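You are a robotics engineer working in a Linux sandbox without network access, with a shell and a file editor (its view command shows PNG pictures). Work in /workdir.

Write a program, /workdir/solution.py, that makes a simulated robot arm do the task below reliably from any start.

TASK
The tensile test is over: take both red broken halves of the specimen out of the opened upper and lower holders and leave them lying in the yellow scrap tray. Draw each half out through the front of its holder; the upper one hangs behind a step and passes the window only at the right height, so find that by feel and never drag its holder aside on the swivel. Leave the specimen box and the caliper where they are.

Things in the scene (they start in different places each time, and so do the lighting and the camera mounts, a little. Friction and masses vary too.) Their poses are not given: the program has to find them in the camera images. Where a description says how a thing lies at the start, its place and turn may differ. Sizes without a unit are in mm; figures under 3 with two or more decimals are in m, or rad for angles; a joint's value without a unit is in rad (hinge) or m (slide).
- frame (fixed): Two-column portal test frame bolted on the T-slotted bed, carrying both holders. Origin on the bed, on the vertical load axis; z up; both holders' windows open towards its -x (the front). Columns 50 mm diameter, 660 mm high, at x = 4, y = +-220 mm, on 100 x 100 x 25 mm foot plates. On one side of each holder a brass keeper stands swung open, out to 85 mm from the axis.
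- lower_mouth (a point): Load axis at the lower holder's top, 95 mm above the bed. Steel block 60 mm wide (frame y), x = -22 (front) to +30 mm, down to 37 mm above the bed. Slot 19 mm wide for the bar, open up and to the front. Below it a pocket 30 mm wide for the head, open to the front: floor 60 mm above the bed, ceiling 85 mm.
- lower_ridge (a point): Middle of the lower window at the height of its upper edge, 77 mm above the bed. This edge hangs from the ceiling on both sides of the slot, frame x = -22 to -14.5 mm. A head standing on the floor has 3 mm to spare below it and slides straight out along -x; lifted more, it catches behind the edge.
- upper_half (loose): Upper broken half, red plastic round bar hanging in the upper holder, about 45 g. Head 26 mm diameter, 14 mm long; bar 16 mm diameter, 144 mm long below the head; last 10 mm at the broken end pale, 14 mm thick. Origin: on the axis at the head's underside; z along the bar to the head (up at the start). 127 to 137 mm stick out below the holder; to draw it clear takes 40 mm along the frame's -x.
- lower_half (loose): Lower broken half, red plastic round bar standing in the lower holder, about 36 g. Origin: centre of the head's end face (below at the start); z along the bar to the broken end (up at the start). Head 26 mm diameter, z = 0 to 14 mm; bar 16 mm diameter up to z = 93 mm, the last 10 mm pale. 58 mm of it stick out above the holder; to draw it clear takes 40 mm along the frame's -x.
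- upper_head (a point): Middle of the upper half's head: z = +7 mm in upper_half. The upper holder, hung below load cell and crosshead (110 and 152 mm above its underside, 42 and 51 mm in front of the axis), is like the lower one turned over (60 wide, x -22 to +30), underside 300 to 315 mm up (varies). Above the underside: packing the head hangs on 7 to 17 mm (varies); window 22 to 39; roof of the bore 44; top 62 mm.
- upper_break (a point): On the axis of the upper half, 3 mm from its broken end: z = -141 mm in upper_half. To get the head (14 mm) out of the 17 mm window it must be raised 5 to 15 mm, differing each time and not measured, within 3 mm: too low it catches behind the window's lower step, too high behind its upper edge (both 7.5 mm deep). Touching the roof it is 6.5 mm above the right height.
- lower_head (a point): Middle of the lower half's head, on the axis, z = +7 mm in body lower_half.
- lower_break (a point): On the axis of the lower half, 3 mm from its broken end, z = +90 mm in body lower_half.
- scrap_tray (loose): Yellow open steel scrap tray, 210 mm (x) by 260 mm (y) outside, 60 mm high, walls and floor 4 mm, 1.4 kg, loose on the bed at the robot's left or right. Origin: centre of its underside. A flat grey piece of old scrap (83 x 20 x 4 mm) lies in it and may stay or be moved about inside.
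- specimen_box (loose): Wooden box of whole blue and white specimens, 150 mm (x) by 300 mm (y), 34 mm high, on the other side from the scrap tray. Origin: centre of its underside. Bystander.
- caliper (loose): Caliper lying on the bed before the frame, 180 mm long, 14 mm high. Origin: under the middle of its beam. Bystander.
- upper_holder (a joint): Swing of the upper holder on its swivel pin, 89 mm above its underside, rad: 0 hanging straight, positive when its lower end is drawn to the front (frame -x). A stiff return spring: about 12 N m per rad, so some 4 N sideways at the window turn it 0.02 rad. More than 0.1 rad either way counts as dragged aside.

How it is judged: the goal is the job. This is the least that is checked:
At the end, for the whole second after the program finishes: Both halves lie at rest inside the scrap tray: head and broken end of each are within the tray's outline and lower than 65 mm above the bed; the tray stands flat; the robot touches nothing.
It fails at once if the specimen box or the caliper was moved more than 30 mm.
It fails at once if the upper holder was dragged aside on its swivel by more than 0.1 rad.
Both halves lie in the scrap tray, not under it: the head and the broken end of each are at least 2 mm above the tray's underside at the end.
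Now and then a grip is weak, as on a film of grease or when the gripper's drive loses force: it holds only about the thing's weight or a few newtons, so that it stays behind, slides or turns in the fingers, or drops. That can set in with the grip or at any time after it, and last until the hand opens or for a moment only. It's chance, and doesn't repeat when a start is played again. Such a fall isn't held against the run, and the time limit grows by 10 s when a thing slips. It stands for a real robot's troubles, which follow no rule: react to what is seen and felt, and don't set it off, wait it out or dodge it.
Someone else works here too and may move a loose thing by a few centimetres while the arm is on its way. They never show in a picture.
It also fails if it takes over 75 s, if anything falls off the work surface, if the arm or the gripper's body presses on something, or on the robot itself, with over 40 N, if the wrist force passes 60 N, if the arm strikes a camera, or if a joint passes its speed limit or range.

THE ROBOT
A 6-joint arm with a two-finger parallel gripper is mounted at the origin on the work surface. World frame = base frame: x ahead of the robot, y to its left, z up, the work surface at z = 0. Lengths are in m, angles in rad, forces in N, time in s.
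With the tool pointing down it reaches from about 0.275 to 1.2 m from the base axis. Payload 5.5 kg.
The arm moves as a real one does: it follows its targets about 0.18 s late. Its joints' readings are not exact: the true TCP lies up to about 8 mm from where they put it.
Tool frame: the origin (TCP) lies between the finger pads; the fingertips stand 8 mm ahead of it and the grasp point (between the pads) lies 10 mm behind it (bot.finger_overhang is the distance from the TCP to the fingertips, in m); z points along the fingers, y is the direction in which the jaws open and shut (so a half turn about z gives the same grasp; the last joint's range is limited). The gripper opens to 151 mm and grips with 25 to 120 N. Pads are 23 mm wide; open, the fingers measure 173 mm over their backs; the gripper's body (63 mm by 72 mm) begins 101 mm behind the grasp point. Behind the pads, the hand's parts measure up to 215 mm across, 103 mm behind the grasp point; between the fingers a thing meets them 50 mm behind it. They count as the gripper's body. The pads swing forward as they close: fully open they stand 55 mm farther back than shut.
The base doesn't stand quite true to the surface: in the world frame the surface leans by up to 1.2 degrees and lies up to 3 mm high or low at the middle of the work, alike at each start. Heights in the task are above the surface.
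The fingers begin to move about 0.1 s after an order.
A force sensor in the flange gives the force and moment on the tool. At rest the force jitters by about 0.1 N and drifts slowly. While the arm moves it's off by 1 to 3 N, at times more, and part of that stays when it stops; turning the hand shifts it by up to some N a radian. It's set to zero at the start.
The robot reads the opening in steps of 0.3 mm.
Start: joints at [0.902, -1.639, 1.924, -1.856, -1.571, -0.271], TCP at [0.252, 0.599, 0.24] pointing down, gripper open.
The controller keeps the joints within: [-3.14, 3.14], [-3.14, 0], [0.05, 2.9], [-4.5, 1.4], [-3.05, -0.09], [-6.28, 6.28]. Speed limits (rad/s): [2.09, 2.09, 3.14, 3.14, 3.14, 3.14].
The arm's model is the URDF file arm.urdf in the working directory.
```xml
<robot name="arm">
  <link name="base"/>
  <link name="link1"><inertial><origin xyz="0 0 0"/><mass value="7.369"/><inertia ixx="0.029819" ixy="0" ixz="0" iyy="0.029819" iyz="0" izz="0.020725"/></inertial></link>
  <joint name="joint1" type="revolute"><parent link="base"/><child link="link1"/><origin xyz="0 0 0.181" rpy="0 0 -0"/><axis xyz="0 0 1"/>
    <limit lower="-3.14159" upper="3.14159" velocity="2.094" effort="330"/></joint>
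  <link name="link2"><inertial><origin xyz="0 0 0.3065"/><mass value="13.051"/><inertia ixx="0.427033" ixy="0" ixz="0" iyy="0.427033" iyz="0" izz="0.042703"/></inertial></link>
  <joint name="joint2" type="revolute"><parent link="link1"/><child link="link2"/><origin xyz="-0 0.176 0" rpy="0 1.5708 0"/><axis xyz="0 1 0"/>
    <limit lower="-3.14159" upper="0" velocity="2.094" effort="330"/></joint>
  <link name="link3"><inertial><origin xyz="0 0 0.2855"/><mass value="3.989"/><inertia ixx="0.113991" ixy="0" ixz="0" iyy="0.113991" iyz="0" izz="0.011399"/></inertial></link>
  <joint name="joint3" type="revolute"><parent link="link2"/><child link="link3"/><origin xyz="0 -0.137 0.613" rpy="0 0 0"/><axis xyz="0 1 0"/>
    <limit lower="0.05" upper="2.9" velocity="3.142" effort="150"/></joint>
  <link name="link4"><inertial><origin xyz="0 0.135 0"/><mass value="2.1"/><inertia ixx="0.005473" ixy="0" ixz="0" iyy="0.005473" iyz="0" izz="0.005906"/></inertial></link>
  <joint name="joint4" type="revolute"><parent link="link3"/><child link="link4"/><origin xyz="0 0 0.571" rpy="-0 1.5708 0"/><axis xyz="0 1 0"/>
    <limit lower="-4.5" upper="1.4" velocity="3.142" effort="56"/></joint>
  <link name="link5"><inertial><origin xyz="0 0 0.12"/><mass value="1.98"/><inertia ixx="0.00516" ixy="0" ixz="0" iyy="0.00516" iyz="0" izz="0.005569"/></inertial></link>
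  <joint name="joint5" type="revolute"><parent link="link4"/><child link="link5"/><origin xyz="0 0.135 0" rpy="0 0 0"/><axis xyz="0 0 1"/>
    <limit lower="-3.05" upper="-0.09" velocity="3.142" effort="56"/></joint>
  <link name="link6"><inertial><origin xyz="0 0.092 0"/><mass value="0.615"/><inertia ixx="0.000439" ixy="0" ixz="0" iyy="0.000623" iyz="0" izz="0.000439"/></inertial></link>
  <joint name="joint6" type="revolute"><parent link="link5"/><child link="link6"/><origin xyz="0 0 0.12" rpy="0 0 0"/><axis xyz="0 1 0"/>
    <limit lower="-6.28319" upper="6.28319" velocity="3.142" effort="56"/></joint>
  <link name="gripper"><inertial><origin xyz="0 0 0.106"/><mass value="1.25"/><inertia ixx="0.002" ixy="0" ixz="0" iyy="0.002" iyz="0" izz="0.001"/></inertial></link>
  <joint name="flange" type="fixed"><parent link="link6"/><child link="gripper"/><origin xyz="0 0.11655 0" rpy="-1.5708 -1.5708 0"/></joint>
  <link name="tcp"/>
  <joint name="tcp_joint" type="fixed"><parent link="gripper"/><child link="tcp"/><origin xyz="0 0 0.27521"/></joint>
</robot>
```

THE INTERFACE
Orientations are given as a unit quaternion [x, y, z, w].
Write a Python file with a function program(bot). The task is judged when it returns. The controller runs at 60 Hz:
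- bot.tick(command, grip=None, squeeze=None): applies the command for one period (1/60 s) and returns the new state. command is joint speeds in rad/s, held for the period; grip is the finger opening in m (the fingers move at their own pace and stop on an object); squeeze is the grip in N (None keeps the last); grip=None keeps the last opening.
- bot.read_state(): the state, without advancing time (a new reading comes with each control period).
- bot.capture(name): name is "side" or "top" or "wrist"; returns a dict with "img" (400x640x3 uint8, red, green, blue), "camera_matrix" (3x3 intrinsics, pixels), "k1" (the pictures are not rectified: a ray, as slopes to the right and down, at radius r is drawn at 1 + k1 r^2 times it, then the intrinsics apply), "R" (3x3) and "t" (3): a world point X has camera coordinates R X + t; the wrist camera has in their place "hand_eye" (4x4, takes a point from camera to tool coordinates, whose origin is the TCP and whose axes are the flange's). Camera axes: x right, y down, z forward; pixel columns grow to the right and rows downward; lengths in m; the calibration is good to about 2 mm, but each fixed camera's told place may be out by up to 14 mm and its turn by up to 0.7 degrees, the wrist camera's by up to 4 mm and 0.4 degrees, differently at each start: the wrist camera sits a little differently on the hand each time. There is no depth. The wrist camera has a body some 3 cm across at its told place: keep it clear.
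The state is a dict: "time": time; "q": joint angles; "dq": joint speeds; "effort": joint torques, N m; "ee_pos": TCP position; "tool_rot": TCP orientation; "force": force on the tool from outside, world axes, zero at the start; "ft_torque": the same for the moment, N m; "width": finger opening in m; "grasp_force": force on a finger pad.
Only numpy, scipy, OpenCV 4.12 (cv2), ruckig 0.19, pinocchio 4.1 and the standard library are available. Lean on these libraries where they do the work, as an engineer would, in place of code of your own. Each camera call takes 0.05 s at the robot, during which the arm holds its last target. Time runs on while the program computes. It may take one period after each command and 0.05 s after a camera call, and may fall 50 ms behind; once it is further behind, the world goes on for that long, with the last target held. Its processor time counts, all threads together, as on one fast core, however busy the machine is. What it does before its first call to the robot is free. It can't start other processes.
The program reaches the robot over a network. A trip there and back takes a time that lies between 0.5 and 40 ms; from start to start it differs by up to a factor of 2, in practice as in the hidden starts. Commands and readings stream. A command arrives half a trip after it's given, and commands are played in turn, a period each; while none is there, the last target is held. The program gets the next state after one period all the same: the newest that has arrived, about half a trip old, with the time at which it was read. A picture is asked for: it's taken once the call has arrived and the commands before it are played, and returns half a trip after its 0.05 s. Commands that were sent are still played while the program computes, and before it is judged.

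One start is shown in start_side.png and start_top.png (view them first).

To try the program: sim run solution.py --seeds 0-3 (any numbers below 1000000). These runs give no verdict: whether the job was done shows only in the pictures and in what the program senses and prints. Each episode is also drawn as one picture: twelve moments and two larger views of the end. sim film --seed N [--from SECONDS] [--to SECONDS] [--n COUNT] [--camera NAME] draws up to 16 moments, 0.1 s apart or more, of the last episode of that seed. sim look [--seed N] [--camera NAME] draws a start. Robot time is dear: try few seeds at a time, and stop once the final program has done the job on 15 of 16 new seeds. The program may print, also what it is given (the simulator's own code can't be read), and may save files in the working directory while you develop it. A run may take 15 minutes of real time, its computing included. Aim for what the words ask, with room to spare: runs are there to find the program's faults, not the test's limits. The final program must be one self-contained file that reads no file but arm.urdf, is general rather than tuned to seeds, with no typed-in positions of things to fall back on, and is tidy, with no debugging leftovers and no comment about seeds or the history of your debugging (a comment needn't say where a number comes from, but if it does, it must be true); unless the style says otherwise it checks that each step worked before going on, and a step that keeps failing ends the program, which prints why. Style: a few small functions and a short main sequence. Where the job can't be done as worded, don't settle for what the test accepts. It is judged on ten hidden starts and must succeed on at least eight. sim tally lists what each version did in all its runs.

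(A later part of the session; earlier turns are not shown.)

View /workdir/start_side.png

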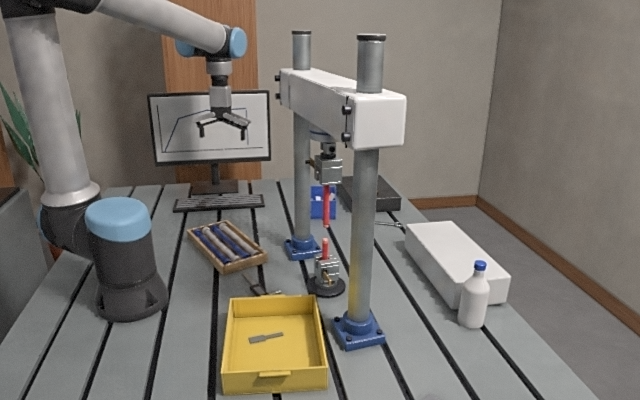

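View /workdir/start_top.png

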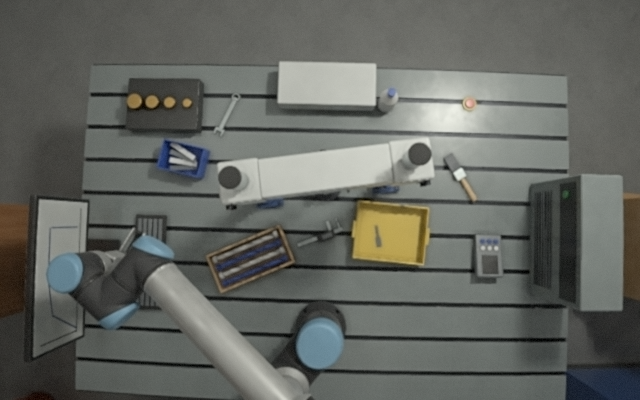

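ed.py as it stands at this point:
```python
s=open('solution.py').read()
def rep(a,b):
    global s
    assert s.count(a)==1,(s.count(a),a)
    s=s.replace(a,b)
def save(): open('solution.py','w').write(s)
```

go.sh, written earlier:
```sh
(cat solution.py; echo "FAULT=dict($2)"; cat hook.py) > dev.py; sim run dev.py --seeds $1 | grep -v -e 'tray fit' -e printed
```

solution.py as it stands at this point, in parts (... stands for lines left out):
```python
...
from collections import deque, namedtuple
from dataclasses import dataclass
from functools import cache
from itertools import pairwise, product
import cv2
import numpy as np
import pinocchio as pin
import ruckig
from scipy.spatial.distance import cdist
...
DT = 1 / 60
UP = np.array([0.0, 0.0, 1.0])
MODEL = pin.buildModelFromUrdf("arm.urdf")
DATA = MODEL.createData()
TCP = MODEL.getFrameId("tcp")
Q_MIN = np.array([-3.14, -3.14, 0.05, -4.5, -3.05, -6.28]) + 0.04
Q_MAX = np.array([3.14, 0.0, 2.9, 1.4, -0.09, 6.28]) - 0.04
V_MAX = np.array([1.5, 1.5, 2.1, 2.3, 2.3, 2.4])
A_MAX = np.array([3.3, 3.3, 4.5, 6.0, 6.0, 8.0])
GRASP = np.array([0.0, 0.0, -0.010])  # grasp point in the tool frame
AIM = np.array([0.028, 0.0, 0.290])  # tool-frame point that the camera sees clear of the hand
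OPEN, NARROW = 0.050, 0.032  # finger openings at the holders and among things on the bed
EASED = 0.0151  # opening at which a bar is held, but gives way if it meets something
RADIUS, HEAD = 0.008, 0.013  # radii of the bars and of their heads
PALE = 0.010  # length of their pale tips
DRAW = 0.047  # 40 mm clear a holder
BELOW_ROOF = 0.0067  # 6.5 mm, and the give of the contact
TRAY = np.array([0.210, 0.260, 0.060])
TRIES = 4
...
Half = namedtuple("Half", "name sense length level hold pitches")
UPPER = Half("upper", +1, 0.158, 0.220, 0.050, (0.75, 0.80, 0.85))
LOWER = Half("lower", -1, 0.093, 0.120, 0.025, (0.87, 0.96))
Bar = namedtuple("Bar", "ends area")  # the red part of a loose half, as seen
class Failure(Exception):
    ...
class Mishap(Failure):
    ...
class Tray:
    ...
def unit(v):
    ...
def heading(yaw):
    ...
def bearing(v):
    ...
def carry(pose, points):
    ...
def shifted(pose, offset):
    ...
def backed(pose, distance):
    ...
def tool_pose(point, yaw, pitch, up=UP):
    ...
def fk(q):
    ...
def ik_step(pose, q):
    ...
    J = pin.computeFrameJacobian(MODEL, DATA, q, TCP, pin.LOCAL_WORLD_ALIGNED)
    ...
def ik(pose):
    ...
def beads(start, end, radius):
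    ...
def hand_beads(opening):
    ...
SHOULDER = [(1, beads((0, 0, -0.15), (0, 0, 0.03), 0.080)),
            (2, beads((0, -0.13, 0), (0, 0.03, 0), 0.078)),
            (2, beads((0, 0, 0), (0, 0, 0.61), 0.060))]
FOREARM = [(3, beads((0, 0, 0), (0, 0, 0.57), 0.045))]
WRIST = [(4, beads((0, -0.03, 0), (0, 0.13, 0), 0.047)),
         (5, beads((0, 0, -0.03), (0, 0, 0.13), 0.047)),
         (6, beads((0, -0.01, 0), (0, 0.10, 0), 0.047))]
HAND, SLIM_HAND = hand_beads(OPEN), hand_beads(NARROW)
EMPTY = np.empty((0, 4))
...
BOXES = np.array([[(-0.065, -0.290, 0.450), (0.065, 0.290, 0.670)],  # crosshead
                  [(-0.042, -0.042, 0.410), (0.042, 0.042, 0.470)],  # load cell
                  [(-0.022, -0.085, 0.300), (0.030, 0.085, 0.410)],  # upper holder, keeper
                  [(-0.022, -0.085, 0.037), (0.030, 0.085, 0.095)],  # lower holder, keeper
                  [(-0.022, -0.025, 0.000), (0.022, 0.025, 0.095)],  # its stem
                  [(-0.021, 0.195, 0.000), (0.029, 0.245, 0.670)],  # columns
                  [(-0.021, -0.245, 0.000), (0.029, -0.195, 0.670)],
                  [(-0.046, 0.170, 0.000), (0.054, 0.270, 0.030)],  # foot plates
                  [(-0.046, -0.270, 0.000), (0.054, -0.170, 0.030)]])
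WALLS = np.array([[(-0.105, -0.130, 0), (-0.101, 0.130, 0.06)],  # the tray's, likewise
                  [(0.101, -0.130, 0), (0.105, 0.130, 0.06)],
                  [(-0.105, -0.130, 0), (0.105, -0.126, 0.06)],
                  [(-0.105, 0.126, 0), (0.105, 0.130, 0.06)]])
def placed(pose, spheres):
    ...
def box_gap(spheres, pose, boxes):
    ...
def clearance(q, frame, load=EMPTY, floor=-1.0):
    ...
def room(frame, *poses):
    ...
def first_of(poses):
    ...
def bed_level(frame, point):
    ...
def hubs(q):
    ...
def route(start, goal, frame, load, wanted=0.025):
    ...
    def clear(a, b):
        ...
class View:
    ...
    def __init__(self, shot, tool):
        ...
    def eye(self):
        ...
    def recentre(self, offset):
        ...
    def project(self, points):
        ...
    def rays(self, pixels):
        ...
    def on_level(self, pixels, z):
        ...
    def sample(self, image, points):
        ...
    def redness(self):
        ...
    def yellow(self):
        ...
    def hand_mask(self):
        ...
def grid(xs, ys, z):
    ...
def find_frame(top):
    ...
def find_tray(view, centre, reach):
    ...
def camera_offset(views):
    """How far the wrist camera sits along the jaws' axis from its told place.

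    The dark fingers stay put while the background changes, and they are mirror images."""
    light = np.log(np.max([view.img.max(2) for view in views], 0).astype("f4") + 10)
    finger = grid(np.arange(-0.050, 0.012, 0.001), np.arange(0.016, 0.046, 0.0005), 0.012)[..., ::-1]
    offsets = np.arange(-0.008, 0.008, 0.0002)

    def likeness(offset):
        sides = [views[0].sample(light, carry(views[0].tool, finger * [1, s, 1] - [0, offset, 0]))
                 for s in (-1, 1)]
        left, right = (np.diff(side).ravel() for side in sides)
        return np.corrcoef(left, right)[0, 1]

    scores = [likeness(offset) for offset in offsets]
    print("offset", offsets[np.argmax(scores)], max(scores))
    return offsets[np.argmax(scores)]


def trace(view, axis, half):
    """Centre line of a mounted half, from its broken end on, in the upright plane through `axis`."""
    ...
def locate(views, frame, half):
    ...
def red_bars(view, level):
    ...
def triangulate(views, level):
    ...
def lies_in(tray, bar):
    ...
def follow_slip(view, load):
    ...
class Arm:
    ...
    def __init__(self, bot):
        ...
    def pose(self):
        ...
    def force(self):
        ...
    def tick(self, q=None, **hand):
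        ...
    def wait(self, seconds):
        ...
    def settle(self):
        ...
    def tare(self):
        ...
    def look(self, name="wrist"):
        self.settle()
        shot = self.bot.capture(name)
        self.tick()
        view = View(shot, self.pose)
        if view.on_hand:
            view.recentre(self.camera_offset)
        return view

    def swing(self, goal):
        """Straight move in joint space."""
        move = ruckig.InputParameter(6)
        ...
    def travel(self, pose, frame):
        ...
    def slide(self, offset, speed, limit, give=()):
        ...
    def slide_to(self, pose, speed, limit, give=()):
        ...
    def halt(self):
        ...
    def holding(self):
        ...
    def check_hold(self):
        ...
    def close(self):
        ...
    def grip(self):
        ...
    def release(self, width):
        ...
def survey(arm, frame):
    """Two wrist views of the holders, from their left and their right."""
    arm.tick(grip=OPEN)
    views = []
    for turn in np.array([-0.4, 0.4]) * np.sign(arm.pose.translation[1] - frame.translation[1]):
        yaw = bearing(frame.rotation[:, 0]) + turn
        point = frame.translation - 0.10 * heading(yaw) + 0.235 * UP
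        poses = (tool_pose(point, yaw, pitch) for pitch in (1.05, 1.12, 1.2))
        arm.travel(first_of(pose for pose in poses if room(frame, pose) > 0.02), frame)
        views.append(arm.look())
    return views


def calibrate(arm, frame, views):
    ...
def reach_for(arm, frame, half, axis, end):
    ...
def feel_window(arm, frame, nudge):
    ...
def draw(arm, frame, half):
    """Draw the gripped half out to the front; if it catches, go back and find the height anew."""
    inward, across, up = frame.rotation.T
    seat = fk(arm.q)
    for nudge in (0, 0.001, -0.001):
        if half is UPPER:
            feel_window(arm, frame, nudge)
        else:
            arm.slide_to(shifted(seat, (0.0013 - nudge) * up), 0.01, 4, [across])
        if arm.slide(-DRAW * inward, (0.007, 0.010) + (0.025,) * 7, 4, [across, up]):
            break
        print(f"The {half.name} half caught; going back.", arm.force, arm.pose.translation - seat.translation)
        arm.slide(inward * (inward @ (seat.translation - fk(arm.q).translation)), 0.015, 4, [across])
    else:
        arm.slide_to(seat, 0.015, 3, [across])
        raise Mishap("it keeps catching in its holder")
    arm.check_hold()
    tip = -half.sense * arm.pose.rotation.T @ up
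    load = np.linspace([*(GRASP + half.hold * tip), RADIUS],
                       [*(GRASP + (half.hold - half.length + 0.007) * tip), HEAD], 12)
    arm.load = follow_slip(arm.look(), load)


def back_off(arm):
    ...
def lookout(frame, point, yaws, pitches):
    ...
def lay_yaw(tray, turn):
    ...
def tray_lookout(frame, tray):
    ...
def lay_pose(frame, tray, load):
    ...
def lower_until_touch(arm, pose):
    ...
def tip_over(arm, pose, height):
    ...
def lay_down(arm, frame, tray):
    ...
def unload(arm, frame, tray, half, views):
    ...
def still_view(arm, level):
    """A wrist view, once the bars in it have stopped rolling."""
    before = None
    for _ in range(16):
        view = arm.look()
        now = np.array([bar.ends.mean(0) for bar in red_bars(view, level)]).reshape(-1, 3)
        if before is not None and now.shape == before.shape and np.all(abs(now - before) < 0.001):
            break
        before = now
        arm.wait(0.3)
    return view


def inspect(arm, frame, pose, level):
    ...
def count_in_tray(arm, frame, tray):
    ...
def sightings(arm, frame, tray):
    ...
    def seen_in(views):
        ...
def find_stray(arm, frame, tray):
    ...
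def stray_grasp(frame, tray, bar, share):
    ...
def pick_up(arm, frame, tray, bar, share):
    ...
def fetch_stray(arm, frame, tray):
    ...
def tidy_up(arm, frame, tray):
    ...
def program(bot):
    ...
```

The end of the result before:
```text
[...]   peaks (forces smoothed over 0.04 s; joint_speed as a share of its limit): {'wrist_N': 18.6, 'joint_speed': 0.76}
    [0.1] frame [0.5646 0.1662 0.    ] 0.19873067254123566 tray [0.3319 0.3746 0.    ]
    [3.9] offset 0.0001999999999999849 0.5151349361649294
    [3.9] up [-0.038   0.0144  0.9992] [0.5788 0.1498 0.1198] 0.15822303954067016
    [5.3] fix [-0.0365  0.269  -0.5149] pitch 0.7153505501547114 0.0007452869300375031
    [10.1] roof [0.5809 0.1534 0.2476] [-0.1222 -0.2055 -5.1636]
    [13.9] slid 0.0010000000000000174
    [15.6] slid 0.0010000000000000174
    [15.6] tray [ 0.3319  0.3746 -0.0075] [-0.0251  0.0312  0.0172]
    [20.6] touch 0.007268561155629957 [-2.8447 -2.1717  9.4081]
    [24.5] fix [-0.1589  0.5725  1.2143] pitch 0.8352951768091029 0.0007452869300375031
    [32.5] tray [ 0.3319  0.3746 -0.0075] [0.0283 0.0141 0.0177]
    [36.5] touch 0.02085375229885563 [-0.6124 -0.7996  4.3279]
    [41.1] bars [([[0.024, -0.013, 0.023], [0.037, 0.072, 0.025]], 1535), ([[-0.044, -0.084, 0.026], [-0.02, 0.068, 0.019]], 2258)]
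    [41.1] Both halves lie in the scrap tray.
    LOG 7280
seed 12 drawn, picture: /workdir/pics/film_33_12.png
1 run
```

```bash
cd /workdir; sh go.sh 13 "after='reach_for',n=1,delay=1.2,dur=99,w=.0162"; python3 - <<'E'
import ed,re
from ed import rep,save
ed.s=re.sub(r'\n *print\("(tray fit|offset|slid|up|fix|roof|tray|touch|bars|sighting|stray|pick at|frame)",.*','',ed.s)
rep(''', arm.force, arm.pose.translation - seat.translation)''',')')
rep('''    scores = [likeness(offset) for offset in offsets]
    return offsets[np.argmax(scores)]''','''    return max(offsets, key=likeness)''')
rep('''            break
        before = now
        arm.wait(0.3)
    return view
''','''            return view
        before = now
        arm.wait(0.3)
    raise Failure("a half does not come to rest")
''')
save()
E
awk 'length>100{print FNR": "length}' solution.py; cat solution.py
```

```text
seed 13: ran (57.68 s, 0.28 s of it while the program computed)
  peaks (forces smoothed over 0.04 s; joint_speed as a share of its limit): {'wrist_N': 13.25, 'joint_speed': 0.76}
    [0.1] frame [0.6125 0.0785 0.    ] -0.006802616154808927 tray [ 0.3289 -0.3069  0.    ]
    [3.8] offset -0.00220000000000001 0.799295601801178
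    [3.8] up [-0.037   0.015   0.9992] [0.6144 0.0634 0.122 ] 0.16057809111384855
    [5.3] fix [-0.0036  0.1547  0.1206] pitch 0.7128116622416549 0.0005460782233077666
    [12.6] Trouble with the upper half: no roof felt, so it slides in the fingers.
    [18.4] fix [-0.0093  0.1952  0.2803] pitch 0.7128116622416549 0.0005460782233077666
    [23.1] roof [0.6166 0.066  0.2494] [ 1.1583 -1.5668 -5.2988]
    [26.8] slid 0.0010000000000000174
    [28.7] slid 0.0020000000000000183
    [28.7] tray [ 0.3142 -0.3205  0.0025] [ 0.0267 -0.0315  0.0172]
    [33.8] touch 0.005647197573337551 [-0.7883  2.5566  6.6325]
    [37.5] fix [-0.0503 -0.0985  1.3401] pitch 0.832786139126451 0.0005460782233077666
    [46.4] tray [ 0.315  -0.3284  0.0025] [-0.0267  0.0105  0.0177]
    [51.6] touch 0.0053647080163642495 [-0.8629  1.6569  3.6422]
    [56.3] bars [([[0.046, 0.092, 0.019], [0.032, -0.061, 0.019]], 2418), ([[-0.021, 0.035, 0.016], [-0.043, -0.05, 0.021]], 1478)]
    [56.3] Both halves lie in the scrap tray.
    LOG 7444
seed 13 drawn, picture: /workdir/pics/film_34_13.png
1 run
206: 101
361: 101
374: 101
550: 101
678: 101
"""Take both broken halves out of the tensile test frame and lay them in the scrap tray."""
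from collections import deque, namedtuple
from dataclasses import dataclass
from functools import cache
from itertools import pairwise, product

import cv2
import numpy as np
import pinocchio as pin
import ruckig
from scipy.spatial.distance import cdist

cv2.setNumThreads(1)
DT = 1 / 60
UP = np.array([0.0, 0.0, 1.0])
MODEL = pin.buildModelFromUrdf("arm.urdf")
DATA = MODEL.createData()
TCP = MODEL.getFrameId("tcp")
Q_MIN = np.array([-3.14, -3.14, 0.05, -4.5, -3.05, -6.28]) + 0.04
Q_MAX = np.array([3.14, 0.0, 2.9, 1.4, -0.09, 6.28]) - 0.04
V_MAX = np.array([1.5, 1.5, 2.1, 2.3, 2.3, 2.4])
A_MAX = np.array([3.3, 3.3, 4.5, 6.0, 6.0, 8.0])

GRASP = np.array([0.0, 0.0, -0.010])  # grasp point in the tool frame
AIM = np.array([0.028, 0.0, 0.290])  # tool-frame point that the camera sees clear of the hand
OPEN, NARROW = 0.050, 0.032  # finger openings at the holders and among things on the bed
EASED = 0.0151  # opening at which a bar is held, but gives way if it meets something
RADIUS, HEAD = 0.008, 0.013  # radii of the bars and of their heads
PALE = 0.010  # length of their pale tips
DRAW = 0.047  # 40 mm clear a holder
BELOW_ROOF = 0.0067  # 6.5 mm, and the give of the contact
TRAY = np.array([0.210, 0.260, 0.060])
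TRIES = 4

# sense: +1 if the head is above the broken end. level: a height at which the mounted bar shows.
# hold: from the broken end to the grasp point. pitches: of the hand, best first.
Half = namedtuple("Half", "name sense length level hold pitches")
UPPER = Half("upper", +1, 0.158, 0.220, 0.050, (0.75, 0.80, 0.85))
LOWER = Half("lower", -1, 0.093, 0.120, 0.025, (0.87, 0.96))
Bar = namedtuple("Bar", "ends area")  # the red part of a loose half, as seen


class Failure(Exception):
    """The job cannot go on."""


class Mishap(Failure):
    """A step did not work, but may at another try."""


@dataclass
class Tray:
    pose: pin.SE3
    contents: list  # the ends of the halves in it, in its own coordinates


# ---------------------------------------------------------------- kinematics

def unit(v):
    return v / np.linalg.norm(v)


def heading(yaw):
    return np.array([np.cos(yaw), np.sin(yaw), 0.0])


def bearing(v):
    return np.arctan2(v[1], v[0])


def carry(pose, points):
    return points @ pose.rotation.T + pose.translation


def shifted(pose, offset):
    return pin.SE3(pose.rotation, pose.translation + offset)


def backed(pose, distance):
    return shifted(pose, -distance * pose.rotation[:, 2])


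def tool_pose(point, yaw, pitch, up=UP):
    """Grasp point at `point`, fingers towards `yaw` and `pitch` below level, camera beneath."""
    y = unit(np.cross(up, heading(yaw)))
    z = np.cos(pitch) * np.cross(y, up) - np.sin(pitch) * up
    rotation = np.column_stack([np.cross(y, z), y, z])
    return pin.SE3(rotation, point - rotation @ GRASP)


def fk(q):
    pin.framesForwardKinematics(MODEL, DATA, q)
    return DATA.oMf[TCP].copy()


def ik_step(pose, q):
    now = fk(q)
    error = np.r_[pose.translation - now.translation, pin.log3(pose.rotation @ now.rotation.T)]
    J = pin.computeFrameJacobian(MODEL, DATA, q, TCP, pin.LOCAL_WORLD_ALIGNED)
    return J.T @ np.linalg.solve(J @ J.T + 1e-6 * np.eye(6), error)


def ik(pose):
    """Elbow-up joint angles for a pose, or None if it is out of comfortable reach."""
    wrist = pose.act(-0.392 * UP)
    radius = np.hypot(*wrist[:2])
    if radius < 0.215:
        return None
    pan = bearing(wrist) - np.arcsin(0.174 / radius)
    spin = pan - bearing(pose.rotation[:, 1]) - np.pi / 2
    q = np.array([pan, -1.9, 2.3, -2.0, -1.57, spin])
    for _ in range(30):
        step = ik_step(pose, q)
        size = np.abs(step).max()
        if size < 1e-5:
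            q[5] = (q[5] + np.pi) % (2 * np.pi) - np.pi
            return q if np.all((q > Q_MIN) & (q < Q_MAX)) else None
        q = q + step * min(1, 0.4 / size)
    return None


# ---------------------------------------------------------------- clearance

def beads(start, end, radius):
    """A capsule as a row of spheres (x, y, z, radius)."""
    count = 2 + int(np.linalg.norm(np.subtract(end, start)) / radius)
    return np.linspace([*start, radius], [*end, radius], count)


def hand_beads(opening):
    """Body, camera, links and fingers of the hand, in the tool frame."""
    parts = [beads((0, 0, -0.27), (0, 0, -0.14), 0.042),
             beads((0.098, 0, -0.215), (0.05, 0, -0.23), 0.022)]
    for side in (-1, 1):
        link, finger = side * (opening / 2 + 0.013), side * (opening / 2 + 0.003)
        parts += [beads((0, side * 0.028, -0.12), (0, link, -0.045), 0.021),
                  beads((0, finger, -0.03), (0, finger, -0.003), 0.012)]
    return np.vstack(parts)


SHOULDER = [(1, beads((0, 0, -0.15), (0, 0, 0.03), 0.080)),
            (2, beads((0, -0.13, 0), (0, 0.03, 0), 0.078)),
            (2, beads((0, 0, 0), (0, 0, 0.61), 0.060))]
FOREARM = [(3, beads((0, 0, 0), (0, 0, 0.57), 0.045))]
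WRIST = [(4, beads((0, -0.03, 0), (0, 0.13, 0), 0.047)),
         (5, beads((0, 0, -0.03), (0, 0, 0.13), 0.047)),
         (6, beads((0, -0.01, 0), (0, 0.10, 0), 0.047))]
HAND, SLIM_HAND = hand_beads(OPEN), hand_beads(NARROW)
EMPTY = np.empty((0, 4))
# Boxes round the frame's parts in its own coordinates: (low corner, high corner).
BOXES = np.array([[(-0.065, -0.290, 0.450), (0.065, 0.290, 0.670)],  # crosshead
                  [(-0.042, -0.042, 0.410), (0.042, 0.042, 0.470)],  # load cell
                  [(-0.022, -0.085, 0.300), (0.030, 0.085, 0.410)],  # upper holder, keeper
                  [(-0.022, -0.085, 0.037), (0.030, 0.085, 0.095)],  # lower holder, keeper
                  [(-0.022, -0.025, 0.000), (0.022, 0.025, 0.095)],  # its stem
                  [(-0.021, 0.195, 0.000), (0.029, 0.245, 0.670)],  # columns
                  [(-0.021, -0.245, 0.000), (0.029, -0.195, 0.670)],
                  [(-0.046, 0.170, 0.000), (0.054, 0.270, 0.030)],  # foot plates
                  [(-0.046, -0.270, 0.000), (0.054, -0.170, 0.030)]])
WALLS = np.array([[(-0.105, -0.130, 0), (-0.101, 0.130, 0.06)],  # the tray's, likewise
                  [(0.101, -0.130, 0), (0.105, 0.130, 0.06)],
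                  [(-0.105, -0.130, 0), (0.105, -0.126, 0.06)],
                  [(-0.105, 0.126, 0), (0.105, 0.130, 0.06)]])


def placed(pose, spheres):
    return np.c_[carry(pose, spheres[:, :3]), spheres[:, 3]]


def box_gap(spheres, pose, boxes):
    p = carry(pose.inverse(), spheres[:, :3])[:, None]
    outside = np.maximum(np.maximum(boxes[:, 0] - p, p - boxes[:, 1]), 0)
    return (np.linalg.norm(outside, axis=2) - spheres[:, 3:]).min()


def clearance(q, frame, load=EMPTY, floor=-1.0):
    """Least gap from arm, hand and load to the frame, to the arm itself and to a level `floor`."""
    hand = placed(fk(q), np.vstack([HAND, load]))
    shoulder, forearm, wrist = (np.vstack([placed(DATA.oMi[j], s) for j, s in part])
                                for part in (SHOULDER, FOREARM, WRIST))
    outer = np.vstack([wrist, hand])
    own = min((cdist(a[:, :3], b[:, :3]) - a[:, 3:] - b[:, 3]).min()
              for a, b in ((shoulder, outer), (forearm, hand)))
    return min(own, box_gap(np.vstack([forearm, outer]), frame, BOXES),
               (outer[:, 2] - outer[:, 3]).min() - floor)


def room(frame, *poses):
    """Least clearance over some poses; negative if one is out of reach."""
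    return min(-1.0 if q is None else clearance(q, frame) for q in map(ik, poses))


def first_of(poses):
    for pose in poses:
        return pose
    raise Failure("no clear pose for the hand")


def bed_level(frame, point):
    up = frame.rotation[:, 2]
    return point[2] - up @ (point - frame.translation) / up[2]


def hubs(q):
    """Joint angles of some upright poses near the base, in about the direction of `q`."""
    for aside, radius, z, pitch in product((0, -0.4, 0.4), (0.33, 0.41), (0.20, 0.28), (1.25, 1.57)):
        yaw = bearing(fk(q).translation) + aside
        hub = ik(tool_pose(radius * heading(yaw) + z * UP, yaw, pitch))
        if hub is not None:
            yield (*hub[:5], q[5])


def route(start, goal, frame, load, wanted=0.025):
    """Quickest clear chain of straight joint moves: direct, or through one or two hubs."""
    @cache
    def clear(a, b):
        count = 3 + int(np.abs(np.subtract(a, b) / ([0.04] * 5 + [0.15])).max())
        steps = np.linspace(a, b, count)[np.argsort(np.arange(count) % 5, kind="stable")]
        return all(clearance(q, frame, load, floor=0.06) > margin for q in steps)

    margin = min(wanted, *(clearance(q, frame, load, floor=0.06) - 0.004 for q in (start, goal)))
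    first, last = tuple(start), tuple(goal)
    if clear(first, last):
        return [goal]
    outs, ins = list(hubs(start)), list(hubs(goal))
    halfway = [(*hub[:5], (start[5] + goal[5]) / 2) for hub in outs + ins]
    for vias in (zip(outs + ins + halfway), product(outs, ins)):
        chains = np.array([(first, *via, last) for via in vias])
        moves = np.abs(np.diff(chains, axis=1))
        for chain in chains[(moves / V_MAX + np.sqrt(moves / A_MAX)).max(2).sum(1).argsort()]:
            legs = list(pairwise(map(tuple, chain)))
            if all(clear(*leg) for leg in [legs[0], *legs[::-1]]):
                return chain[1:]
    if margin > 0.010:
        return route(start, goal, frame, load, 0.010)
    raise Failure("no clear way for the arm")


# ---------------------------------------------------------------- vision

class View:
    """A picture with its camera's pose in the world."""

    def __init__(self, shot, tool):
        self.img, self.K, self.k1 = shot["img"], shot["camera_matrix"], shot["k1"]
        self.tool, self.on_hand = tool, "hand_eye" in shot
        if self.on_hand:
            self.pose = tool * pin.SE3(np.array(shot["hand_eye"]))
        else:
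            self.pose = pin.SE3(np.array(shot["R"]), np.array(shot["t"])).inverse()

    @property
    def eye(self):
        return self.pose.translation

    def recentre(self, offset):
        self.pose = shifted(self.pose, offset * self.tool.rotation[:, 1])

    def project(self, points):
        p = (points - self.eye) @ self.pose.rotation
        u = p[..., :2] / np.maximum(p[..., 2:], 1e-3)
        r2 = np.minimum((u ** 2).sum(-1, keepdims=True), 2.0)
        return u * (1 + self.k1 * r2) * np.diag(self.K)[:2] + self.K[:2, 2]

    def rays(self, pixels):
        pixels = np.asarray(pixels, float).reshape(-1, 1, 2)
        u = cv2.undistortPoints(pixels, self.K, np.array([self.k1, 0, 0, 0]))[:, 0]
        return np.c_[u, np.ones(len(u))] @ self.pose.rotation.T

    def on_level(self, pixels, z):
        rays = self.rays(pixels)
        return self.eye + rays * (z - self.eye[2]) / rays[:, 2:]

    def sample(self, image, points):
        return cv2.remap(image, self.project(points).astype("f4"), None, cv2.INTER_LINEAR)

    def redness(self):
        r, g, b = cv2.split(self.img.astype("f4"))
        red = (r - np.maximum(g, b) - 2 * np.maximum(g - b - 0.06 * r, 0)) / (r + 15)
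        return cv2.morphologyEx(red.clip(0), cv2.MORPH_CLOSE, np.ones((5, 5)))  # fills highlights

    def yellow(self):
        hsv = cv2.cvtColor(self.img, cv2.COLOR_RGB2HSV)
        mask = cv2.inRange(hsv, (12, 65, 40), (35, 255, 255))
        outlines, _ = cv2.findContours(mask, cv2.RETR_EXTERNAL, cv2.CHAIN_APPROX_SIMPLE)
        largest = sorted(outlines, key=cv2.contourArea)[-1:] if self.on_hand else []
        for outline in largest:  # close up, glare and the things in the tray leave holes
            cv2.fillConvexPoly(mask, cv2.convexHull(outline), 255)
        return mask > 0

    def hand_mask(self):
        """Pixels that the hand may hide."""
        mask = np.zeros(self.img.shape[:2], "u1")
        if self.on_hand:
            outline = [(0.02, y, z) for y, z in ((-0.04, 0.015), (0.04, 0.015), (0.075, -0.04),
                                                 (0.075, -0.16), (-0.075, -0.16), (-0.075, -0.04))]
            cv2.fillPoly(mask, [self.project(carry(self.tool, np.array(outline))).astype("i4")], 1)
        return mask > 0


def grid(xs, ys, z):
    return np.stack(np.broadcast_arrays(xs[:, None], ys[None], z), -1)


def find_frame(top):
    """Pose of the frame, from its two dark column caps and the white crosshead between them."""
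    light = np.log(top.img.min(2).astype("f4") + 10)
    plane = grid(np.arange(0.3, 0.95, 0.003), np.arange(-0.55, 0.55, 0.003), 0.665)
    plan = cv2.GaussianBlur(top.sample(light, plane), (0, 0), 0.7)
    gi, gj = cv2.Sobel(plan, -1, 0, 1), cv2.Sobel(plan, -1, 1, 0)
    edge = np.hypot(gi, gj) + 0.3
    i, j = np.mgrid[-12:13, -12:13]
    r = np.hypot(i, j) + 1e-9
    ring = np.exp(-(r - 8.8) ** 2 / 2)
    ring /= ring.sum() * r
    disc = cv2.filter2D(gi / edge, -1, ring * i) + cv2.filter2D(gj / edge, -1, ring * j)
    peaks = (disc == cv2.dilate(disc, np.ones((9, 9)))) & (disc > 0.15)
    caps, strength = plane[peaks], disc[peaks]
    span = caps[:, None] - caps
    pairs = np.argwhere((abs(np.linalg.norm(span, axis=2) - 0.44) < 0.018) & (span[..., 1] > 0.33))
    beam = grid(np.linspace(-0.035, 0.04, 5), np.linspace(-0.17, 0.17, 18), 0.56)
    best, found = -np.inf, None
    for a, b in pairs:
        yaw = bearing(span[a, b]) - np.pi / 2
        origin = (caps[a] + caps[b]) / 2 * [1, 1, 0] - 0.004 * heading(yaw)
        frame = pin.SE3(pin.exp3(yaw * UP), origin)
        white = top.sample(light, carry(frame, beam))
        score = strength[a] + strength[b] + white.mean() - 3 * white.std()
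< truncated lines 355-615 >
...t(0.15)

    def grip(self):
        """Take hold of the bar between the fingers, anew if the pads report too little force."""
        for _ in range(TRIES):
            self.close()
            if not self.holding or self.state["width"] > 0.019:
                raise Mishap("the fingers did not close on a bar")
            if self.state["grasp_force"] > 15:
                return
            print("The grip is weak; gripping again.")
            self.release(NARROW)
        raise Mishap("the grip stays weak")

    def release(self, width):
        for opening in np.arange(self.state["width"], width, 0.07 * DT):
            self.tick(grip=opening)
        self.tick(grip=width)
        self.wait(0.2)
        self.load = EMPTY


# ---------------------------------------------------------------- out of the holders

def survey(arm, frame):
    """Two wrist views of the holders, from their left and their right."""
    arm.tick(grip=OPEN)
    views = []
    for turn in np.array([-0.4, 0.4]) * np.sign(arm.pose.translation[1] - frame.translation[1]):
        yaw = bearing(frame.rotation[:, 0]) + turn
        point = frame.translation - 0.10 * heading(yaw) + 0.235 * UP
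        poses = (tool_pose(point, yaw, pitch) for pitch in (1.05, 1.12, 1.2))
        arm.travel(first_of(pose for pose in poses if room(frame, pose) > 0.02), frame)
        views.append(arm.look())
    return views


def calibrate(arm, frame, views):
    """Centre the wrist camera on the jaws, and return the frame as that camera sees it."""
    arm.camera_offset = camera_offset(views)
    for view in views:
        view.recentre(arm.camera_offset)
    (upper, _), (lower, end) = (locate(views, frame, half) for half in (UPPER, LOWER))
    up = unit(upper - lower)
    across = unit(np.cross(up, frame.rotation[:, 0]))
    origin = lower + up * (end - lower[2] - 0.153)
    return pin.SE3(np.column_stack([np.cross(across, up), across, up]), origin)


def reach_for(arm, frame, half, axis, end):
    """Put the open fingers round a mounted half."""
    inward, _, up = frame.rotation.T
    point = axis + (end - axis[2] + half.sense * half.hold) * up
    poses = (tool_pose(point, bearing(inward) + turn, pitch, up)
             for turn, pitch in product((0, 0.2, -0.2, 0.4, -0.4), half.pitches))
    grasp = first_of(pose for pose in poses if room(frame, pose) > 0.002 and
                     room(frame, backed(pose, 0.055), shifted(pose, -DRAW * inward)) > 0.012)
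    arm.tick(grip=OPEN)
    arm.travel(backed(grasp, 0.055), frame)
    line, seen_end = trace(arm.look(), axis, half)
    jaws = grasp.rotation[:, 1]
    fix = jaws * (jaws @ (line.mean(0) - point)) + up * (seen_end - end)
    arm.tare()
    if not arm.slide_to(shifted(grasp, fix), (0.09, 0.07, 0.04), 7):
        raise Mishap("the hand met something on its way in")
    arm.tare()


def feel_window(arm, frame, nudge):
    """Raise the upper half until it touches the roof, then lower it to the window."""
    inward, across, up = frame.rotation.T
    if arm.slide(0.025 * up, 0.009, 3, [across, inward]):
        arm.slide(-0.025 * up, 0.025, 3, [across])
        raise Mishap("no roof felt, so it slides in the fingers")
    arm.slide((nudge - BELOW_ROOF) * up, 0.015, 4, [across, inward])


def draw(arm, frame, half):
    """Draw the gripped half out to the front; if it catches, go back and find the height anew."""
    inward, across, up = frame.rotation.T
    seat = fk(arm.q)
    for nudge in (0, 0.001, -0.001):
        if half is UPPER:
            feel_window(arm, frame, nudge)
        else:
            arm.slide_to(shifted(seat, (0.0013 - nudge) * up), 0.01, 4, [across])
        if arm.slide(-DRAW * inward, (0.007, 0.010) + (0.025,) * 7, 4, [across, up]):
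            break
        print(f"The {half.name} half caught; going back.")
        arm.slide(inward * (inward @ (seat.translation - fk(arm.q).translation)), 0.015, 4, [across])
    else:
        arm.slide_to(seat, 0.015, 3, [across])
        raise Mishap("it keeps catching in its holder")
    arm.check_hold()
    tip = -half.sense * arm.pose.rotation.T @ up
    load = np.linspace([*(GRASP + half.hold * tip), RADIUS],
                       [*(GRASP + (half.hold - half.length + 0.007) * tip), HEAD], 12)
    arm.load = follow_slip(arm.look(), load)


def back_off(arm):
    """Let go and withdraw the fingers after a failed step."""
    arm.release(NARROW)
    arm.tare()
    if ik(backed(arm.pose, 0.04)) is not None:
        arm.slide_to(backed(arm.pose, 0.04), 0.08, 8)


# ---------------------------------------------------------------- into the tray

def lookout(frame, point, yaws, pitches):
    """A pose from which the wrist camera has a free view of `point`, with room to step aside."""
    poses = (tool_pose(np.zeros(3), yaw, pitch) for yaw, pitch in product(yaws, pitches))
    poses = (shifted(pose, point - pose.act(AIM)) for pose in poses)
    return first_of(pose for pose in poses if room(frame, pose) > 0.035)


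def lay_yaw(tray, turn):
    """Hand yaw over the tray: the wrist leans to the middle of the bed, `turn` towards the base."""
    return -np.sign(tray.pose.translation[1]) * (np.pi / 2 + turn)


def tray_lookout(frame, tray):
    yaws = [lay_yaw(tray, turn) for turn in (0.15, 0.45, 0.75)]
    return lookout(frame, tray.pose.translation, yaws, (2.05, 1.85, 1.65, 1.45))


def lay_pose(frame, tray, load):
    """The pose that lays the load flat in the tray, clear of walls, frame and the other half."""
    along = unit(load[-1, :3] - load[0, :3])
    pitch = np.clip(np.arccos(-along[2] * np.sign(along[0])) - 0.08, 0.85, 2.33)
    taken = [beads(*carry(tray.pose, ends), RADIUS)[:, :2] for ends in tray.contents]
    low = np.vstack([load, SLIM_HAND[SLIM_HAND[:, 2] > -0.035]])
    options = []
    for turn, x, y in product(np.arange(-0.2, 1.1, 0.2), np.linspace(-0.045, 0.045, 7),
                              np.linspace(-0.05, 0.05, 5)):
        pose = tool_pose(np.zeros(3), lay_yaw(tray, turn) + np.pi * (pitch < 1.3), pitch)
        middle = carry(pose, load[:, :3]).mean(0) * [1, 1, 0]
        pose = shifted(pose, tray.pose.act(np.array([x, y, 0.025])) - middle)
        gap = box_gap(placed(pose, np.vstack([SLIM_HAND, load])), tray.pose, WALLS)
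        # The first half goes along one side, which leaves a lane for the second.
        lane = min((cdist(placed(pose, low)[:, :2], other).min() for other in taken),
                   default=0.5 * abs(x) - 0.02 * abs(turn))
        options.append((min(gap, 0.02) + 0.1 * gap + min(lane, 0.035), gap, pose))
    options.sort(key=lambda option: -option[0])
    return first_of(pose for _, gap, pose in options if gap > 0.008
                    and room(frame, pose, shifted(pose, 0.12 * UP)) > 0.02)


def lower_until_touch(arm, pose):
    """Go down on to `pose`, or a little past it. Returns the height above it of the touch."""
    arm.tick(grip=EASED)
    arm.tare()
    arm.slide_to(shifted(pose, -0.02 * UP), (0.14, 0.14, 0.09, 0.04, 0.025, 0.016, 0.01, 0.01), 3)
    return arm.pose.translation[2] - pose.translation[2]


def tip_over(arm, pose, height):
    """Lay down a bar that hangs from the fingers: rest its end on the floor and sweep past it."""
    heavy = unit(pose.rotation @ (arm.load[:, :3].mean(0) - GRASP) * [1, 1, 0])
    arm.slide(0.006 * UP, 0.05, 30)
    arm.slide(height * heavy, 0.10, 6)
    arm.slide(-0.020 * UP, 0.02, 3)
    if arm.slide_to(shifted(pose, height * (0.4 * heavy + 0.7 * UP)), 0.06, 8):
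        arm.slide_to(shifted(pose, 0.008 * UP), (0.06, 0.04, 0.012), 8)


def lay_down(arm, frame, tray):
    """Lay the held half in the tray, after a fresh look at where that stands."""
    arm.travel(tray_lookout(frame, tray), frame)
    arm.check_hold()
    view = arm.look()
    tray.pose = find_tray(view, tray.pose.translation, 0.09)
    arm.load = follow_slip(view, arm.load)
    pose = lay_pose(frame, tray, arm.load)
    arm.travel(shifted(pose, 0.12 * UP), frame)
    arm.check_hold()
    height = lower_until_touch(arm, pose)
    if height > 0.030:
        print("It touched down early, so it may hang askew; tipping it over.")
        tip_over(arm, pose, height)
    tray.contents.append(carry(tray.pose.inverse() * arm.pose, arm.load[[0, -1], :3]))
    arm.slide(0.001 * UP, 0.02, 30)
    arm.release(NARROW)
    arm.slide_to(shifted(pose, 0.10 * UP), 0.2, 15)


def unload(arm, frame, tray, half, views):
    """Take a half from its holder to the tray, trying again for as long as it stays mounted."""
    for attempt in range(TRIES):
        try:
            axis, end = locate(survey(arm, frame) if attempt else views, frame, half)
        except Mishap as why:
            print(f"To be picked up later: {why}.")
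            return
        try:
            reach_for(arm, frame, half, axis, end)
            arm.grip()
            draw(arm, frame, half)
            lay_down(arm, frame, tray)
            return
        except Mishap as why:
            print(f"Trouble with the {half.name} half: {why}.")
            back_off(arm)
    raise Failure(f"the {half.name} half did not come out in {TRIES} tries")


# ---------------------------------------------------------------- checking and tidying up

def still_view(arm, level):
    """A wrist view, once the bars in it have stopped rolling."""
    before = None
    for _ in range(16):
        view = arm.look()
        now = np.array([bar.ends.mean(0) for bar in red_bars(view, level)]).reshape(-1, 3)
        if before is not None and now.shape == before.shape and np.all(abs(now - before) < 0.001):
            return view
        before = now
        arm.wait(0.3)
    raise Failure("a half does not come to rest")


def inspect(arm, frame, pose, level):
    """Look from `pose` and from beside it. Returns the first view and the bars in space."""
    arm.travel(pose, frame)
    view = still_view(arm, level)
    beside = [shifted(pose, side * pose.rotation[:, 1]) for side in (-0.08, 0.08)]
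    arm.travel(max(beside, key=lambda other: room(frame, other)), frame)
    return view, triangulate([view, arm.look()], level)


def count_in_tray(arm, frame, tray):
    """How many halves lie at rest in the tray."""
    level = tray.pose.translation[2] + 0.012
    view, bars = inspect(arm, frame, tray_lookout(frame, tray), level)
    tray.pose = find_tray(view, tray.pose.translation, 0.09)
    bars = [bar for bar in bars if lies_in(tray, bar)]
    tray.contents = [carry(tray.pose.inverse(), bar.ends) for bar in bars]
    # Two halves that touch make one patch, larger than the 25 cm2 of the upper one.
    return sum(1 + (bar.area > 0.0033) for bar in bars)


def sightings(arm, frame, tray):
    """Places outside the tray where something like a half shows, from ever more viewpoints."""
    def seen_in(views):
        bars = [bar for view in views for bar in red_bars(view, frame.translation[2] + 0.012)]
        return [bar.ends.mean(0) for bar in bars if not lies_in(tray, bar)]

    yield from seen_in([arm.look(name) for name in ("wrist", "top", "side")])
    yield from seen_in(survey(arm, frame) + [arm.look("top"), arm.look("side")])
    yield tray.pose.translation


def find_stray(arm, frame, tray):
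    """A half that is not lying in the tray, measured from close by."""
    tried = []
    for place in sightings(arm, frame, tray):
        if any(np.linalg.norm(place - other) < 0.08 for other in tried):
            continue
        tried.append(place)
        yaws = bearing(place) + np.array([0, 0.5, -0.5])
        try:
            pose = lookout(frame, place, yaws, (1.57, 1.3, 1.1, 0.9))
        except Failure:
            continue
        for bar in inspect(arm, frame, pose, bed_level(frame, place) + 0.012)[1]:
            if not lies_in(tray, bar):
                return bar
    raise Failure("a half is neither in the tray nor anywhere in sight")


def stray_grasp(frame, tray, bar, share):
    """The clearest grasp across a loose bar, about `share` of the way along it."""
    axis = unit(bar.ends[1] - bar.ends[0])
    yaws = bearing(axis) + np.arange(0, 2 * np.pi, np.pi / 4 if abs(axis[2]) > 0.9 else np.pi)
    options = []
    for yaw, lean, roll, step in product(yaws, (0, 0.35, -0.35, 0.7, -0.7), (0, 0.3, -0.3),
                                         (0, 0.2, -0.2)):
        point = bar.ends[0] + (share + step) * (bar.ends[1] - bar.ends[0])
        pose = tool_pose(point, yaw, np.pi / 2 + lean, pin.exp3(roll * heading(yaw)) @ UP)
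        pose = backed(pose, 0.005)
        if abs(axis @ pose.rotation[:, 2]) < 0.8 and abs(axis @ pose.rotation[:, 1]) < 0.2:
            gap = min(room(frame, pose, backed(pose, 0.07)),
                      box_gap(placed(pose, SLIM_HAND), tray.pose, WALLS))
            effort = abs(lean) + 2 * abs(roll) + abs(step) + 0.1 * (heading(yaw)[0] < 0)
            options.append((min(gap, 0.015) - 0.008 * effort, gap, pose))
    options.sort(key=lambda option: -option[0])
    return first_of(pose for _, gap, pose in options if gap > -0.006)


def pick_up(arm, frame, tray, bar, share):
    """Grip a loose half and lift it."""
    grasp = stray_grasp(frame, tray, bar, share)
    arm.tick(grip=NARROW)
    arm.travel(backed(grasp, 0.07), frame)
    arm.tare()
    if not arm.slide_to(grasp, (0.1, 0.1, 0.06, 0.025, 0.014, 0.007, 0.005, 0.005), 2.5):
        arm.slide_to(backed(arm.pose, 0.0035), 0.03, 30)  # the pads swing forward as they close
    arm.settle()
    arm.grip()
    arm.load = beads(*carry(grasp.inverse(), bar.ends), HEAD)
    if not (arm.slide_to(backed(grasp, 0.07), 0.1, 10) and arm.holding):
        raise Mishap("it did not come up with the hand")


def fetch_stray(arm, frame, tray):
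    for share in (0.5, 0.4, 0.6):
        try:
            return pick_up(arm, frame, tray, find_stray(arm, frame, tray), share)
        except Mishap as why:
            print(f"Trouble picking up a fallen half: {why}.")
            back_off(arm)
    raise Failure("a fallen half could not be picked up")


def tidy_up(arm, frame, tray):
    """Check that both halves lie in the tray, and fetch any that do not."""
    fetched = 0
    while count_in_tray(arm, frame, tray) < 2:
        if fetched == TRIES:
            raise Failure("the halves keep ending up outside the tray")
        fetched += 1
        fetch_stray(arm, frame, tray)
        try:
            lay_down(arm, frame, tray)
        except Mishap as why:
            print(f"Trouble carrying a fallen half: {why}.")
            arm.release(NARROW)


def program(bot):
    arm = Arm(bot)
    try:
        top = arm.look("top")
        frame, tray = find_frame(top), Tray(find_tray(top, top.eye * [1, 1, 0], 0.5), [])
        views = survey(arm, frame)
        frame = calibrate(arm, frame, views)
        tray.pose.translation[2] = bed_level(frame, tray.pose.translation)
        for half in (UPPER, LOWER):
            unload(arm, frame, tray, half, views)
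        tidy_up(arm, frame, tray)
        print("Both halves lie in the scrap tray.")
    except Failure as why:
        print(f"Stopped: {why}.")
```

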